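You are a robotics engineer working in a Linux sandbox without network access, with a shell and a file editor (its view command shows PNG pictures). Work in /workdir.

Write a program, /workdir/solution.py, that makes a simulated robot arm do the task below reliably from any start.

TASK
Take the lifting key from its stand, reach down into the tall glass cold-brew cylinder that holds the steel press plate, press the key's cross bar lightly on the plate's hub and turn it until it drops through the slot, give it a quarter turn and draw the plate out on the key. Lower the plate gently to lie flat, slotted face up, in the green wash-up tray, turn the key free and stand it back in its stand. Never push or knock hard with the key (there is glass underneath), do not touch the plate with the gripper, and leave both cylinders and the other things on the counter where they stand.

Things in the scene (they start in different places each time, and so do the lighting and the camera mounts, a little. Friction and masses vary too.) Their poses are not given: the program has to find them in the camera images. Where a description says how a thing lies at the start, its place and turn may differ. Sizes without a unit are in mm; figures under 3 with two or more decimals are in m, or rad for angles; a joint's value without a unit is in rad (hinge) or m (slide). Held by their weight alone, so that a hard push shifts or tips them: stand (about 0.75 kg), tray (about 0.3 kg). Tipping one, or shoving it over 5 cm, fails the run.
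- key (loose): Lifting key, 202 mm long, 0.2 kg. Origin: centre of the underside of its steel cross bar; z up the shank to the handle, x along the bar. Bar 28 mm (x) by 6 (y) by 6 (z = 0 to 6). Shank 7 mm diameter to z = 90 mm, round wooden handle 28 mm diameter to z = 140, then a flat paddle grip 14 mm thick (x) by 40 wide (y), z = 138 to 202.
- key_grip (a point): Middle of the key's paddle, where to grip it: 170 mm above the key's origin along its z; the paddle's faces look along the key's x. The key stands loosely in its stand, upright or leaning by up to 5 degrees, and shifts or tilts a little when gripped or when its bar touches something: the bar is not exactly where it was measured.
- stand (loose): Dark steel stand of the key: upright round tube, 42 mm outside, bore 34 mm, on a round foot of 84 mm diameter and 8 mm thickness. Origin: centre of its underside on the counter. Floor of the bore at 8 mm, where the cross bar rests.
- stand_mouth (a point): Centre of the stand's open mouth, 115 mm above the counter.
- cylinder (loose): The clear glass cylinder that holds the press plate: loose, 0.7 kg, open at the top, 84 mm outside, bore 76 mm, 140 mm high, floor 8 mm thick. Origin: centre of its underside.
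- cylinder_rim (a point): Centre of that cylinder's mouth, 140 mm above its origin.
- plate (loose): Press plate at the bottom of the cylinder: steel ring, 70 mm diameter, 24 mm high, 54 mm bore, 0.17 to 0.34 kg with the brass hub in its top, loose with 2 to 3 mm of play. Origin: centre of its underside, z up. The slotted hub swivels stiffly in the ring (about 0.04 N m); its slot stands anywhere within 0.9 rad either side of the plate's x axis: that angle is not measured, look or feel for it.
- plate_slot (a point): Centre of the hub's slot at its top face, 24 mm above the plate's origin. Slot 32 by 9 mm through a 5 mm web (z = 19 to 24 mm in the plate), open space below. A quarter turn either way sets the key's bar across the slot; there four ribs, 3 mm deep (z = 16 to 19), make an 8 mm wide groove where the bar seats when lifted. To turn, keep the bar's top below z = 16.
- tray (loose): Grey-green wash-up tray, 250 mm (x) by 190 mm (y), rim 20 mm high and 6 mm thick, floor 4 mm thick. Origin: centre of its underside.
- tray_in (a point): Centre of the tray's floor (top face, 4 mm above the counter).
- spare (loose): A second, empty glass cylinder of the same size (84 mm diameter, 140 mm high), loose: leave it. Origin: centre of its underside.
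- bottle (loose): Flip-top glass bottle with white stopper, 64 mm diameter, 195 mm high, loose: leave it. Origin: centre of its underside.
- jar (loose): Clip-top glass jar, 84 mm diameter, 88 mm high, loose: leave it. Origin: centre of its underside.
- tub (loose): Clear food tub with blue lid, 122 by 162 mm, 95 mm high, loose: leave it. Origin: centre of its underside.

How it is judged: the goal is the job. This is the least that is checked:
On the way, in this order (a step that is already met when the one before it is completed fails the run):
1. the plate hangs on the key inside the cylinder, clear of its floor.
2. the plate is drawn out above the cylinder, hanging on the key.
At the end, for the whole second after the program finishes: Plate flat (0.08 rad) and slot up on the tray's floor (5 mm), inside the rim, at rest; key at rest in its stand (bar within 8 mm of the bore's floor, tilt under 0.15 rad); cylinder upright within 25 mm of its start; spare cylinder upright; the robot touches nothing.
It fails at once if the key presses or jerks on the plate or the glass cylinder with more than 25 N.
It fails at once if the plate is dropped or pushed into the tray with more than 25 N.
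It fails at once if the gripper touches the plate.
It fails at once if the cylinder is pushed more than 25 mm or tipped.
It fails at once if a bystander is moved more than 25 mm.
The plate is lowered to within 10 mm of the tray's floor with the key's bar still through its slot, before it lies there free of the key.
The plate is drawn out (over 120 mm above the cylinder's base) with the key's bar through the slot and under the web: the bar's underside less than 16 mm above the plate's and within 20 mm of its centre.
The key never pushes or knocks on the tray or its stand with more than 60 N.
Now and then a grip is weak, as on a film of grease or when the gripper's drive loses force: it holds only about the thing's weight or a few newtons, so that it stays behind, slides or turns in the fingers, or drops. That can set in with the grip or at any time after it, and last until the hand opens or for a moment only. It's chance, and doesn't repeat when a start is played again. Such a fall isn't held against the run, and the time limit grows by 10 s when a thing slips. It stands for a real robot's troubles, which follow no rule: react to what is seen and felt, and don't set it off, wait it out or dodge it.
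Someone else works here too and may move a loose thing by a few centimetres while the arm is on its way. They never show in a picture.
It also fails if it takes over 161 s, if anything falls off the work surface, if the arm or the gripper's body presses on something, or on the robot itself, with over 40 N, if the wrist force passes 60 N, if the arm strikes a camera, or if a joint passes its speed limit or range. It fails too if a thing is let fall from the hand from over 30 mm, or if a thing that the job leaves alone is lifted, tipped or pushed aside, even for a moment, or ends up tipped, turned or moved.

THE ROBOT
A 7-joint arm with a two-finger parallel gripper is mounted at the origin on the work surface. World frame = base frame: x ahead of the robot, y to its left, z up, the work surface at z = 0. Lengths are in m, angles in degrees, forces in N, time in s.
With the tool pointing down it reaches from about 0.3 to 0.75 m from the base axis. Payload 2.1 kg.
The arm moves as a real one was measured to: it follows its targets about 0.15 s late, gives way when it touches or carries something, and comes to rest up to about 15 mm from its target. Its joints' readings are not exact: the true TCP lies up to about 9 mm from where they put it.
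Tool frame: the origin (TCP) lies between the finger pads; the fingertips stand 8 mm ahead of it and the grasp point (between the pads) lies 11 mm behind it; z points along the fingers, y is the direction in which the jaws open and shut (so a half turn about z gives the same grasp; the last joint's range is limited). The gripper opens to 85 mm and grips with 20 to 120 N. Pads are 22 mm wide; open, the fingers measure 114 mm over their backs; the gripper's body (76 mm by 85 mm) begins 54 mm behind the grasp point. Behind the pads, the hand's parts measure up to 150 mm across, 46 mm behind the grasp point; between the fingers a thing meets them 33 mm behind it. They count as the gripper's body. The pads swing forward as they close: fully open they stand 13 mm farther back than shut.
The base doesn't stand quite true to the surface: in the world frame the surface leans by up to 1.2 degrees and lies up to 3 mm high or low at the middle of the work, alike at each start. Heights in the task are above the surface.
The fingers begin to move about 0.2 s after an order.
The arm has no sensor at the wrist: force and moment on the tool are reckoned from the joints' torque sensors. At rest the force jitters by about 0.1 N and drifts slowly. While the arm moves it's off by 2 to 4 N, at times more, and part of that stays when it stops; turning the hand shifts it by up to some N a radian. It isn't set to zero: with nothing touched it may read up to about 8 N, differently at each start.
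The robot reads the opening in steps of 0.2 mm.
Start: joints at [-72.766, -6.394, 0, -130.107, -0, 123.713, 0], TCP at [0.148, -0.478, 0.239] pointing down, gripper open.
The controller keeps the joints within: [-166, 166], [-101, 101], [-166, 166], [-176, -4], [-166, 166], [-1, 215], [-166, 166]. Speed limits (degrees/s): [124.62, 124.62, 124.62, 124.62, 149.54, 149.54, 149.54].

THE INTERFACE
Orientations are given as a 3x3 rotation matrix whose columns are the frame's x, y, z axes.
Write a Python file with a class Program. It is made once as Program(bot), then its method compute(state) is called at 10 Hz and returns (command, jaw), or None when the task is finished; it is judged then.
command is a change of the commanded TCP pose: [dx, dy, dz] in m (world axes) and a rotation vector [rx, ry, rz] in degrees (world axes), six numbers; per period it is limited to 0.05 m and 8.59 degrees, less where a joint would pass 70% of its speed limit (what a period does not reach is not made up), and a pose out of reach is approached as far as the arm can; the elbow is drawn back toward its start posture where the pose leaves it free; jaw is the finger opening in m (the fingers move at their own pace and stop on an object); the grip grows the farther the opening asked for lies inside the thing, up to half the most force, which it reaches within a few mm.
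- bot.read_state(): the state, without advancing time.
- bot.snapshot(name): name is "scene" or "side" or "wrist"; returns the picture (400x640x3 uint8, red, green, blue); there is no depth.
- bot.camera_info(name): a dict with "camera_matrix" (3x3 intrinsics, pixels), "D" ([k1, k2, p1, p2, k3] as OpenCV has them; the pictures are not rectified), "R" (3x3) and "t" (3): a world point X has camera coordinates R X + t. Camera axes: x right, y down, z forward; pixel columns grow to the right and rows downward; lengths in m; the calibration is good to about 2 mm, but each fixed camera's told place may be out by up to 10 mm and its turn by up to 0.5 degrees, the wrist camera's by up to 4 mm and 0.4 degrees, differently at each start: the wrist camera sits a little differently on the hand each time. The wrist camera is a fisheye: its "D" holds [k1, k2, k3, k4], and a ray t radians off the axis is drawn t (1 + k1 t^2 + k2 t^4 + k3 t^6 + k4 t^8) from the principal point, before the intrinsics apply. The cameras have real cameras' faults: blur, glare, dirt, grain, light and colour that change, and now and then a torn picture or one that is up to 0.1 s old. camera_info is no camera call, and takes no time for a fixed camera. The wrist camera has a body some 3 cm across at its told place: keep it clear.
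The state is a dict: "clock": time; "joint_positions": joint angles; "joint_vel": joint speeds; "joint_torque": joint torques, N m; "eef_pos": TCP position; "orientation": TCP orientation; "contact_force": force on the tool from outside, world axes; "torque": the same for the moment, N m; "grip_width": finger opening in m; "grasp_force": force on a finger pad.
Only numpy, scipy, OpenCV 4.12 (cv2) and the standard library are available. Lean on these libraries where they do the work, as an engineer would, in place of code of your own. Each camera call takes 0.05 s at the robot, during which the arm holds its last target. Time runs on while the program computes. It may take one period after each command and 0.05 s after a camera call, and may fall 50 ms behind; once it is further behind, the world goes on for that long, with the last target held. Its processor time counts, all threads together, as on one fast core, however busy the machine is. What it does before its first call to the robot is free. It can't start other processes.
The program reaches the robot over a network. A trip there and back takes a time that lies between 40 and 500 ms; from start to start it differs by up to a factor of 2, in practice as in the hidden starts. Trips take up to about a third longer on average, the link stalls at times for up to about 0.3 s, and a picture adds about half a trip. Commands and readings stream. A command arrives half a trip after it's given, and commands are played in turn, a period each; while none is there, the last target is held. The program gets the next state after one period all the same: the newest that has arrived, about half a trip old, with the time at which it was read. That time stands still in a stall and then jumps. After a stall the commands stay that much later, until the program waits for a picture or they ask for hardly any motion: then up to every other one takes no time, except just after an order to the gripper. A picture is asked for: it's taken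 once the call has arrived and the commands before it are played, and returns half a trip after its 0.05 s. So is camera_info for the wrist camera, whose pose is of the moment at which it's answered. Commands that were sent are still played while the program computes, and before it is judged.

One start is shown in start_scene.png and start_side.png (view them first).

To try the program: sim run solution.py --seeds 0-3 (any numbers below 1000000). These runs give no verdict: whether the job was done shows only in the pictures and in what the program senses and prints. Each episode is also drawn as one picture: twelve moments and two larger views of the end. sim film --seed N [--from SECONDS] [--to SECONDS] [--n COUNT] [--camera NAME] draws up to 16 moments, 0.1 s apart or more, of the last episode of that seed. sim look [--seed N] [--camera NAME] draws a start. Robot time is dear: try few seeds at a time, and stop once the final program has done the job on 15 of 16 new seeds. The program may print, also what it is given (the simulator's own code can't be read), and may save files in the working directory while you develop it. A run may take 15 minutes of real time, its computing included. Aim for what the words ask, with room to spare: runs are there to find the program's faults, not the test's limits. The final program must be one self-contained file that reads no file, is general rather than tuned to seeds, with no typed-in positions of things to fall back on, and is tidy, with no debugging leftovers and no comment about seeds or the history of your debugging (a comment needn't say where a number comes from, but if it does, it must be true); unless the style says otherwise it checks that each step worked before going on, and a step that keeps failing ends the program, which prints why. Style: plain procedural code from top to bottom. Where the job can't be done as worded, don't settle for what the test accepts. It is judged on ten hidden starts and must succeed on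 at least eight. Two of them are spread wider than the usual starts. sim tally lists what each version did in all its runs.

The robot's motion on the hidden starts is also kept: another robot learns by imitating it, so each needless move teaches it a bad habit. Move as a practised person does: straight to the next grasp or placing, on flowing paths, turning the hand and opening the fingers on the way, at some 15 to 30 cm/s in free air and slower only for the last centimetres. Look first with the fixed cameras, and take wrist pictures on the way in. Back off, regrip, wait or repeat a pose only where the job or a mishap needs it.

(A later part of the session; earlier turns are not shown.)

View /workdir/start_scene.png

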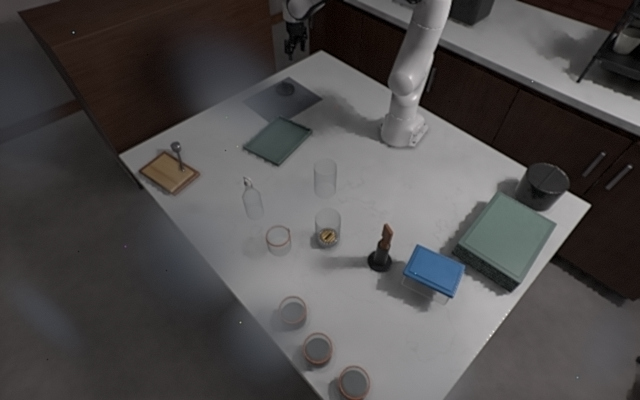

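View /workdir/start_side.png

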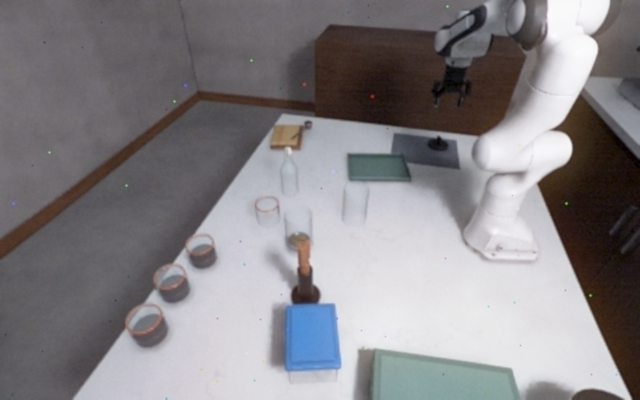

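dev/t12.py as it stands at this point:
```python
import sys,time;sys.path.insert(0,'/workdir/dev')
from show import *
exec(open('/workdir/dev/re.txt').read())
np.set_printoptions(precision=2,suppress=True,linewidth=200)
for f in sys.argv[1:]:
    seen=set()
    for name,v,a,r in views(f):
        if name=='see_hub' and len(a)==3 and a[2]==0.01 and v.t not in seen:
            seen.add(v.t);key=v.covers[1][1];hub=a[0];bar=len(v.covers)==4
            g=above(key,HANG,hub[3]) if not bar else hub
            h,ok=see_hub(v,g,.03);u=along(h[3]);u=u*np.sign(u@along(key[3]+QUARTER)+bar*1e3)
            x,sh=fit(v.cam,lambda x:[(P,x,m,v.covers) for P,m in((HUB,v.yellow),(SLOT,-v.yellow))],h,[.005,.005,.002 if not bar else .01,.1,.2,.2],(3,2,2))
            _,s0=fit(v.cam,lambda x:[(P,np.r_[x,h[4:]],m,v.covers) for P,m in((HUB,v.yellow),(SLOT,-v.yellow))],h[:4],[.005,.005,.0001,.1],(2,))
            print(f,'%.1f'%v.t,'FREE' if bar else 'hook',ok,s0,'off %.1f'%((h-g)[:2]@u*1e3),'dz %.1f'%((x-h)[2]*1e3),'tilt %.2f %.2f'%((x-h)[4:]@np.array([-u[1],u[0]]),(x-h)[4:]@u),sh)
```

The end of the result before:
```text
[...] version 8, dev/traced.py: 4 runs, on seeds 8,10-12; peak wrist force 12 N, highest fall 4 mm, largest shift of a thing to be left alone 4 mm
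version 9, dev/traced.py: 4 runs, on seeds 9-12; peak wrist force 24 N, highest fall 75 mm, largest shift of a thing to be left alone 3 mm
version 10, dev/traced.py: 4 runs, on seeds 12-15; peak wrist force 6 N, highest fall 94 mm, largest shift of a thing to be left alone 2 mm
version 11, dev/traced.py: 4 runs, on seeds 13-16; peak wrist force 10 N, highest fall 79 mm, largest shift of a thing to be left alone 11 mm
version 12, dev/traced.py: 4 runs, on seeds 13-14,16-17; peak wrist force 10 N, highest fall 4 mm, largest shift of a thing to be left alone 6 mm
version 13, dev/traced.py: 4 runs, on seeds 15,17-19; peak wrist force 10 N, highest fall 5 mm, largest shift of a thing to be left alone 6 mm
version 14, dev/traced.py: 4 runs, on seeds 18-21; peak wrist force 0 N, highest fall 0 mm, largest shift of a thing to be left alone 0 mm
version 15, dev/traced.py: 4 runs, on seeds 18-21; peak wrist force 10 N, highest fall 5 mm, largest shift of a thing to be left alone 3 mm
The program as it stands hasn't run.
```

```bash
cd /workdir && cat -n dev/src.py | sed -n 300,372p; cat dev/rec.py; cat dev/show.py | head -60; ls -t data | head -12
```

```bash
cd /workdir && export OMP_NUM_THREADS=1; python3 dev/t12.py $(ls -t data | head -20 | sed 's/r_//;s/.pkl//') 2>&1 | tail -70
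```

```text
   300	
   301	
   302	def fixed_views(bot):
   303	    views = []
   304	    for name in ("scene", "side"):
   305	        cam = bot.camera_info(name)
   306	        image = cv2.undistort(cv2.medianBlur(bot.snapshot(name), 3), cam["camera_matrix"], cam["D"])
   307	        views.append(develop(image, cam, level_grid([0.45, 0.05, 0], 0.3, 0.015)))
   308	    return views
   309	
   310	
   311	def see_site(views):
   312	    """Rough poses of the stand (with the key's yaw), the hub and the tray from the fixed cameras."""
   313	    stand, stand_score = peak(sum(disc_mean(np.sqrt(blobs(v, v.dark, BORE_FLOOR, 0.04) * blobs(v, v.wood, 0.165, 0.025)),
   314	                                            0.01) for v in views))
   315	    plates = sum(disc_mean(np.sqrt(blobs(v, v.brass, 0.032, 0.025) * blobs(v, 1 - v.grey, 0.025, 0.035)), 0.01)
   316	                 for v in views)
   317	    plates *= np.linalg.norm(WORK - stand, axis=2) > 0.07
   318	    hub, hub_score = peak(plates)
   319	    runner_up, _ = peak(plates * (np.linalg.norm(WORK - hub, axis=2) > 0.09))
   320	    key_yaws = sum(search(v.cam, v.wood, [PADDLE], pose(stand, BORE_FLOOR), 0.03, HALF_TURN)[1] for v in views)
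   321	    green = sum(sample(v.green, project(v.cam, WORK + 0.012 * UP)) for v in views) / len(views)
   322	    tray, tray_score = None, -np.inf
   323	    for yaw in HALF_TURN:
   324	        kernel = np.zeros((81, 81), np.float32)
   325	        for grown, value in ((1.22, -1.5), (1, 1)):
   326	            corners = place(TRAY * grown, pose([0, 0], 0, yaw))[:, 1::-1] / CELL + 40
   327	            cv2.fillConvexPoly(kernel, cv2.convexHull(np.round(corners).astype(np.int32)), value)
   328	        spot, score = peak(cv2.filter2D(green, -1, kernel / np.sum(kernel > 0), borderType=cv2.BORDER_REPLICATE))
   329	        if score > tray_score:
   330	            tray, tray_score = pose(spot, 0, yaw), score
   331	    site = SimpleNamespace(stand=pose(stand, 0), key_yaw=HALF_TURN[np.argmax(key_yaws)], tray=tray,
   332	                           hub=pose(hub, BORE_FLOOR + HUB_TOP), hubs=np.array([hub[:2], hub[:2], runner_up[:2]]))
   333	    return site, np.array([stand_score, hub_score, tray_score])
   334	
   335	
   336	def stand_model(view, stand, covers):
   337	    return [(FOOT, stand, view.shade, [(TUBE, stand)] + covers), (TUBE, stand, view.shade, [(FOOT, stand)] + covers)]
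   338	
   339	
   340	def see_key_in_stand(view, guess):
   341	    """Poses of the stand and of the key in it, and whether they match the picture."""
   342	    def poses(x):
   343	        """x: the stand's position and lean, the key's yaw and lean, its offset in the stand's mouth."""
   344	        stand, key = np.r_[x[:3], 0, x[3:5]], np.r_[x[:3] + BORE_FLOOR * UP, x[5:8]]
   345	        key[:2] += x[8:] + (matrix(stand) - matrix(key))[:2, 2] * (MOUTH - BORE_FLOOR)
   346	        return stand, key
   347	
   348	    def model(x):
   349	        stand, key = poses(x)
   350	        return [(PADDLE, key, view.wooden, [(showing, key)]), (showing, key, view.warm, [(PADDLE, key)]),
   351	                *stand_model(view, stand, [(PADDLE, key)])]
   352	
   353	    showing = ring(0.014, MOUTH - BORE_FLOOR, 0.140)
   354	    stand, _ = best_match(view.cam, np.maximum(view.dark, view.wood), [FOOT, TUBE], pose(guess, guess[2]), 0.08, [0])
   355	    key, score = best_match(view.cam, view.wood, [PADDLE], pose(stand, guess[2] + BORE_FLOOR), 0.025, HALF_TURN)
   356	    lean = np.array([stand[1] - key[1], key[0] - stand[0]]) / 0.17
   357	    x, shares = fit(view.cam, model, np.r_[stand[:3], lean / 2, key[3], lean, 0, 0],
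   358	                    [0.01, 0.01, 0.008, 0.015, 0.015, 0.3, 0.03, 0.03, 0.001, 0.001], (7, 5, 4, 3, 2))
   359	    return *poses(x), score > 0.1 and shares[0] > 0.5 and shares.mean() > 0.55
   360	
   361	
   362	def see_key_on_plate(view, hub, through):
   363	    """Poses of the hub and of a key left leaning through its slot or else on top of it, and whether the key matches the picture."""
   364	    def model(key):
   365	        hidden = [(ring(0.005, 0, hub[2] - key[2] + 0.007), key)]
   366	        return [(PADDLE, key, view.wooden, [(HANDLE, key)]), (HANDLE, key, view.colour, [(PADDLE, key)]),
   367	                (SHANK, key, view.colour, [(HANDLE, key), (PADDLE, key)] + hidden)]
   368	
   369	    def footed(key, foot):
   370	        """A key standing at foot whose paddle shows at the same spot in the picture."""
   371	        middle = place(0.17 * UP, key)
   372	        ray = middle + view.cam["R"].T @ view.cam["t"]

import pickle as _pk, os as _os, traceback as _tb
class _Bot:
    def __init__(s,b): s.b=b;s.pics=[];s.n=0
    def read_state(s): return s.b.read_state()
    def camera_info(s,n):
        i=s.b.camera_info(n);s.pics.append(('info',n,i,s.b.read_state(),s.n));return i
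    def snapshot(s,n):
        im=s.b.snapshot(n);s.pics.append(('pic',n,im,s.b.read_state(),s.n));return im
_P=Program
_calls=[]
def _spy(name):
    f=globals()[name]
    def g(*a,**k):
        import copy
        v=a[0];m={} if isinstance(v,list) else {x:copy.deepcopy(y) for x,y in vars(v).items() if not(isinstance(y,np.ndarray) and y.size>1000)}
        a0=copy.deepcopy(a[1:]);_last[:]=[];r=f(*a,**k);_calls.append((name,len(_arm[0].bot.pics)-1,m,a0,copy.deepcopy(r),list(_last)));return r
    globals()[name]=g
for _n in [n for n in list(globals()) if n.startswith('see_') and n!='see_plate_lifted']: _spy(_n)
_last=[];_fit=fit
def fit(cam,model,*a):
    x,sh=_fit(cam,model,*a);_last[:]=[cam,[(p,q,None,c) for p,q,_,c in model(x)],sh];return x,sh
_sa=start_arm
_arm=[]
def start_arm(bot):
    a=_sa(bot);_arm.append(a);return a
class Program:
    def __init__(s,bot):
        np.set_printoptions(precision=2,suppress=True,linewidth=200)
        s.b=_Bot(bot);s.p=_P(s.b);s.log=[];s.f='/workdir/data/r_%d.pkl'%_os.getpid();print(s.f)
    def save(s): _pk.dump((s.log,s.b.pics,_calls),open(s.f,'wb'))
    def compute(s,st):
        try: r=s.p.compute(st)
        except Exception: print(_tb.format_exc());r=None
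        if _arm:
            a=_arm[0];s.log.append((st,r,a.aim.copy(),a.key.copy(),a.sent.copy()));s.b.n=len(s.log)
        if r is None or len(s.log)%20==0 and abs(st['contact_force'][2])>20: s.save()
        return r

def note(arm, *what):
    print("%.1f" % arm.state["clock"], *[(w * 1000).round(1) if isinstance(w, np.ndarray) and len(w) == 6 else round(float(w),3) if isinstance(w,(float,np.floating)) else w for w in what])
import pickle,sys;sys.path.insert(0,'/workdir')
from solution import *
def draw(img,cam,items,S=3,H=48):
    ps=[outline(cam,p,q,cov)[1] for p,q,_,cov in items];a=np.vstack(ps)
    c=((a.min(0)+a.max(0))/2).astype(int);h=int(min(199,max(H,np.ptp(a,axis=0).max()/2+6)));s=S*H/h
    x0,y0=np.clip(c-h,0,[640-2*h,400-2*h]);im=img[y0:y0+2*h,x0:x0+2*h].astype(np.float32)
    im=(im*200/np.percentile(im,92)).clip(0,255).astype(np.uint8)
    im=cv2.resize(im[...,::-1],(2*H*S,)*2,interpolation=cv2.INTER_CUBIC)
    for p in a: cv2.circle(im,tuple(np.round((p-[x0,y0]+.5)*s-.5).astype(int)),1,(0,255,0),-1)
    return im
def mosaic(L,n,f='/workdir/pics/x.png'):
    L=L+[L[0]*0]*(-len(L)%n)
    cv2.imwrite(f,np.vstack([np.hstack(L[i:i+n]) for i in range(0,len(L),n)]))
if __name__=='__main__':
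    L=[];only=sys.argv[1]
    for f in sys.argv[2:]:
        log,pics,calls=pickle.load(open(f'/workdir/data/r_{f}.pkl','rb'))
        for name,k,m,a,r,last in calls:
            if last and (only=='all' or any(o in name for o in only.split(','))):
                im=draw(pics[k][2],last[0],last[1]);cv2.putText(im,'%s %s %.1f'%(f,name[4:],pics[k][3]['clock']),(2,14),0,.45,(0,0,255),1)
                cv2.putText(im,str(last[2].round(2)),(2,282),0,.45,(0,255,255),1);L.append(im)
    mosaic(L,7)
r_7393.pkl
r_7398.pkl
r_7396.pkl
r_7394.pkl
r_32579.pkl
r_32581.pkl
r_32578.pkl
r_32577.pkl
r_26189.pkl
r_26194.pkl
r_26190.pkl
r_26195.pkl
```

```text
7393 31.9 hook True [1.   0.92] off -0.2 dz 0.5 tilt -0.08 -0.04 [1.   0.92]
7393 41.7 FREE True [1.   0.92] off 0.5 dz 3.0 tilt 0.02 0.01 [1.   0.88]
7393 73.6 hook True [0.73 0.96] off 3.8 dz -0.2 tilt 0.30 0.06 [1.   0.96]
7393 82.9 hook False [0.7  0.88] off -5.1 dz -0.6 tilt 0.27 -0.14 [0.98 0.93]
7393 90.6 hook False [0.67 0.88] off -4.0 dz -0.8 tilt 0.28 -0.15 [0.97 0.97]
7393 98.3 hook True [0.68 0.87] off -2.6 dz -0.7 tilt 0.25 -0.14 [1.   0.97]
7393 106.3 hook True [0.79 0.9 ] off -2.4 dz -0.6 tilt 0.20 -0.15 [1.   0.93]
7398 33.1 hook True [1.   0.96] off 0.2 dz 1.1 tilt -0.02 0.01 [1.   0.96]
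7398 49.4 FREE True [1. 1.] off 0.3 dz 1.6 tilt -0.02 0.01 [1.   0.95]
7396 30.3 hook True [1.   0.96] off -0.9 dz -0.7 tilt 0.05 -0.00 [1.   0.93]
7396 46.3 FREE True [1.   0.96] off -0.5 dz -1.0 tilt 0.02 -0.03 [1. 1.]
7394 30.3 hook True [1.   0.96] off 0.8 dz 0.8 tilt 0.02 0.01 [1.   0.96]
7394 46.1 FREE True [1. 1.] off -1.2 dz 1.3 tilt 0.02 0.01 [1. 1.]
32579 30.3 hook True [1. 1.] off -0.7 dz 0.4 tilt -0.06 -0.03 [1.   0.96]
32579 51.9 hook True [0.8  0.92] off 4.5 dz 0.2 tilt 0.22 0.00 [1. 1.]
32581 33.1 hook True [1.   0.97] off -1.4 dz 1.6 tilt -0.05 -0.04 [1.   0.97]
32581 46.2 hook False [0.42 0.83] off 12.4 dz 0.1 tilt 0.20 -0.10 [0.52 0.86]
32581 56.1 hook False [0.38 1.  ] off 12.3 dz 0.1 tilt 0.19 -0.08 [0.49 1.  ]
32581 66.0 hook True [0.78 0.82] off 1.1 dz 1.1 tilt 0.23 -0.06 [1.   0.91]
32581 74.1 hook True [1.   0.89] off -2.6 dz 1.5 tilt -0.08 -0.05 [1.   0.93]
32581 89.9 FREE True [1.   0.61] off -0.9 dz 6.7 tilt 0.04 -0.03 [1.   0.67]
32578 30.6 hook True [1.   0.96] off 0.6 dz 0.7 tilt 0.02 0.01 [1.   0.96]
32578 43.5 hook False [0.56 0.9 ] off 13.4 dz 0.2 tilt 0.30 -0.05 [0.6 1. ]
32578 53.5 hook False [0.47 0.88] off 14.8 dz 0.1 tilt 0.15 -0.05 [0.53 0.86]
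32578 62.8 hook True [1. 1.] off -2.3 dz 0.8 tilt -0.00 0.00 [1. 1.]
32578 81.2 FREE False [0.47 0.5 ] off -4.5 dz 2.7 tilt -0.53 -0.00 [0.97 0.86]
32577 31.3 hook True [1.   0.96] off 0.6 dz 0.1 tilt -0.04 0.01 [1.   0.96]
32577 45.3 hook False [0.4 1. ] off 15.6 dz 0.2 tilt 0.21 -0.04 [0.4 1. ]
32577 53.5 hook True [1.   0.92] off -1.6 dz 0.2 tilt -0.02 -0.00 [1.   0.92]
32577 69.3 FREE True [1. 1.] off -1.2 dz 0.9 tilt 0.07 0.01 [1.   0.94]
26189 33.7 hook True [1. 1.] off -0.5 dz -0.0 tilt -0.01 0.04 [1. 1.]
26189 48.2 hook False [0.46 1.  ] off 14.5 dz 0.2 tilt 0.26 -0.00 [0.51 1.  ]
26189 56.5 hook False [0.44 1.  ] off 14.7 dz 0.1 tilt 0.20 -0.03 [0.44 1.  ]
26189 64.4 hook False [0.44 1.  ] off 14.6 dz 0.2 tilt 0.21 -0.04 [0.44 1.  ]
26189 72.4 hook True [1. 1.] off -2.1 dz 0.2 tilt -0.00 0.02 [1. 1.]
26189 89.0 FREE True [1. 1.] off -1.2 dz 0.5 tilt 0.03 0.02 [1. 1.]
26194 29.8 hook True [1. 1.] off -0.2 dz 0.4 tilt -0.03 -0.02 [1.   0.96]
26194 44.4 hook False [0.42 0.67] off 14.9 dz 0.1 tilt 0.24 -0.02 [0.48 0.67]
26194 52.6 hook False [0.39 0.  ] off 14.7 dz 0.2 tilt 0.22 -0.02 [0.43 1.  ]
26194 62.0 hook False [0.59 0.72] off 8.4 dz -0.7 tilt 0.43 0.03 [0.98 0.68]
26194 71.1 hook True [1. 1.] off -2.3 dz 0.4 tilt 0.00 0.01 [1. 1.]
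26194 86.0 FREE True [1.   0.96] off 0.4 dz 1.1 tilt -0.02 -0.01 [1.   0.96]
26190 28.8 hook True [1. 1.] off 0.7 dz 0.2 tilt -0.04 -0.03 [1. 1.]
26190 42.2 hook False [0.46 0.5 ] off 15.3 dz 0.1 tilt 0.24 -0.00 [0.54 0.67]
26190 49.7 hook False [0.46 1.  ] off 15.8 dz 0.1 tilt 0.20 -0.03 [0.47 1.  ]
26190 57.3 hook True [1.   0.95] off -1.6 dz 0.5 tilt -0.04 -0.04 [1.   0.96]
26190 75.1 FREE True [1. 1.] off -0.6 dz 2.1 tilt 0.02 0.00 [1. 1.]
26195 32.1 hook True [1.  0.9] off -0.9 dz 1.6 tilt -0.09 -0.04 [1.  0.9]
26195 45.0 hook False [0.38 0.8 ] off 13.3 dz 0.2 tilt 0.17 -0.08 [0.46 0.8 ]
26195 55.2 hook False [0.42 1.  ] off 13.2 dz 0.2 tilt 0.17 -0.09 [0.45 1.  ]
26195 64.9 hook False [0.43 1.  ] off 14.0 dz 0.1 tilt 0.15 -0.06 [0.47 1.  ]
26195 74.8 hook False [0.4 1. ] off 13.6 dz 0.2 tilt 0.15 -0.05 [0.45 1.  ]
17337 28.1 hook False [0.45 0.75] off 16.8 dz 0.1 tilt 0.25 -0.06 [0.51 0.75]
17337 35.9 hook True [1.   0.96] off -0.8 dz 0.8 tilt -0.06 -0.02 [1.   0.96]
17337 54.1 FREE True [1. 1.] off -0.2 dz 3.3 tilt 0.02 -0.01 [1. 1.]
17339 31.0 hook True [1.   0.92] off 0.4 dz -0.2 tilt -0.02 0.02 [1.   0.92]
17339 49.1 hook True [1. 1.] off -0.4 dz 0.9 tilt -0.07 -0.01 [1.   0.96]
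17339 62.8 FREE True [1.   0.96] off -0.8 dz 3.9 tilt 0.05 0.01 [1.   0.96]
12401 28.4 hook False [0.46 1.  ] off 17.3 dz 0.1 tilt 0.21 -0.02 [0.52 0.88]
12401 36.3 hook True [1. 1.] off -0.6 dz 0.8 tilt -0.06 -0.04 [1.   0.95]
12398 41.4 hook True [1. 1.] off 0.5 dz 1.1 tilt -0.03 -0.02 [1.   0.96]
12398 56.0 FREE True [1. 1.] off -0.2 dz 4.9 tilt -0.01 0.01 [1. 1.]
```

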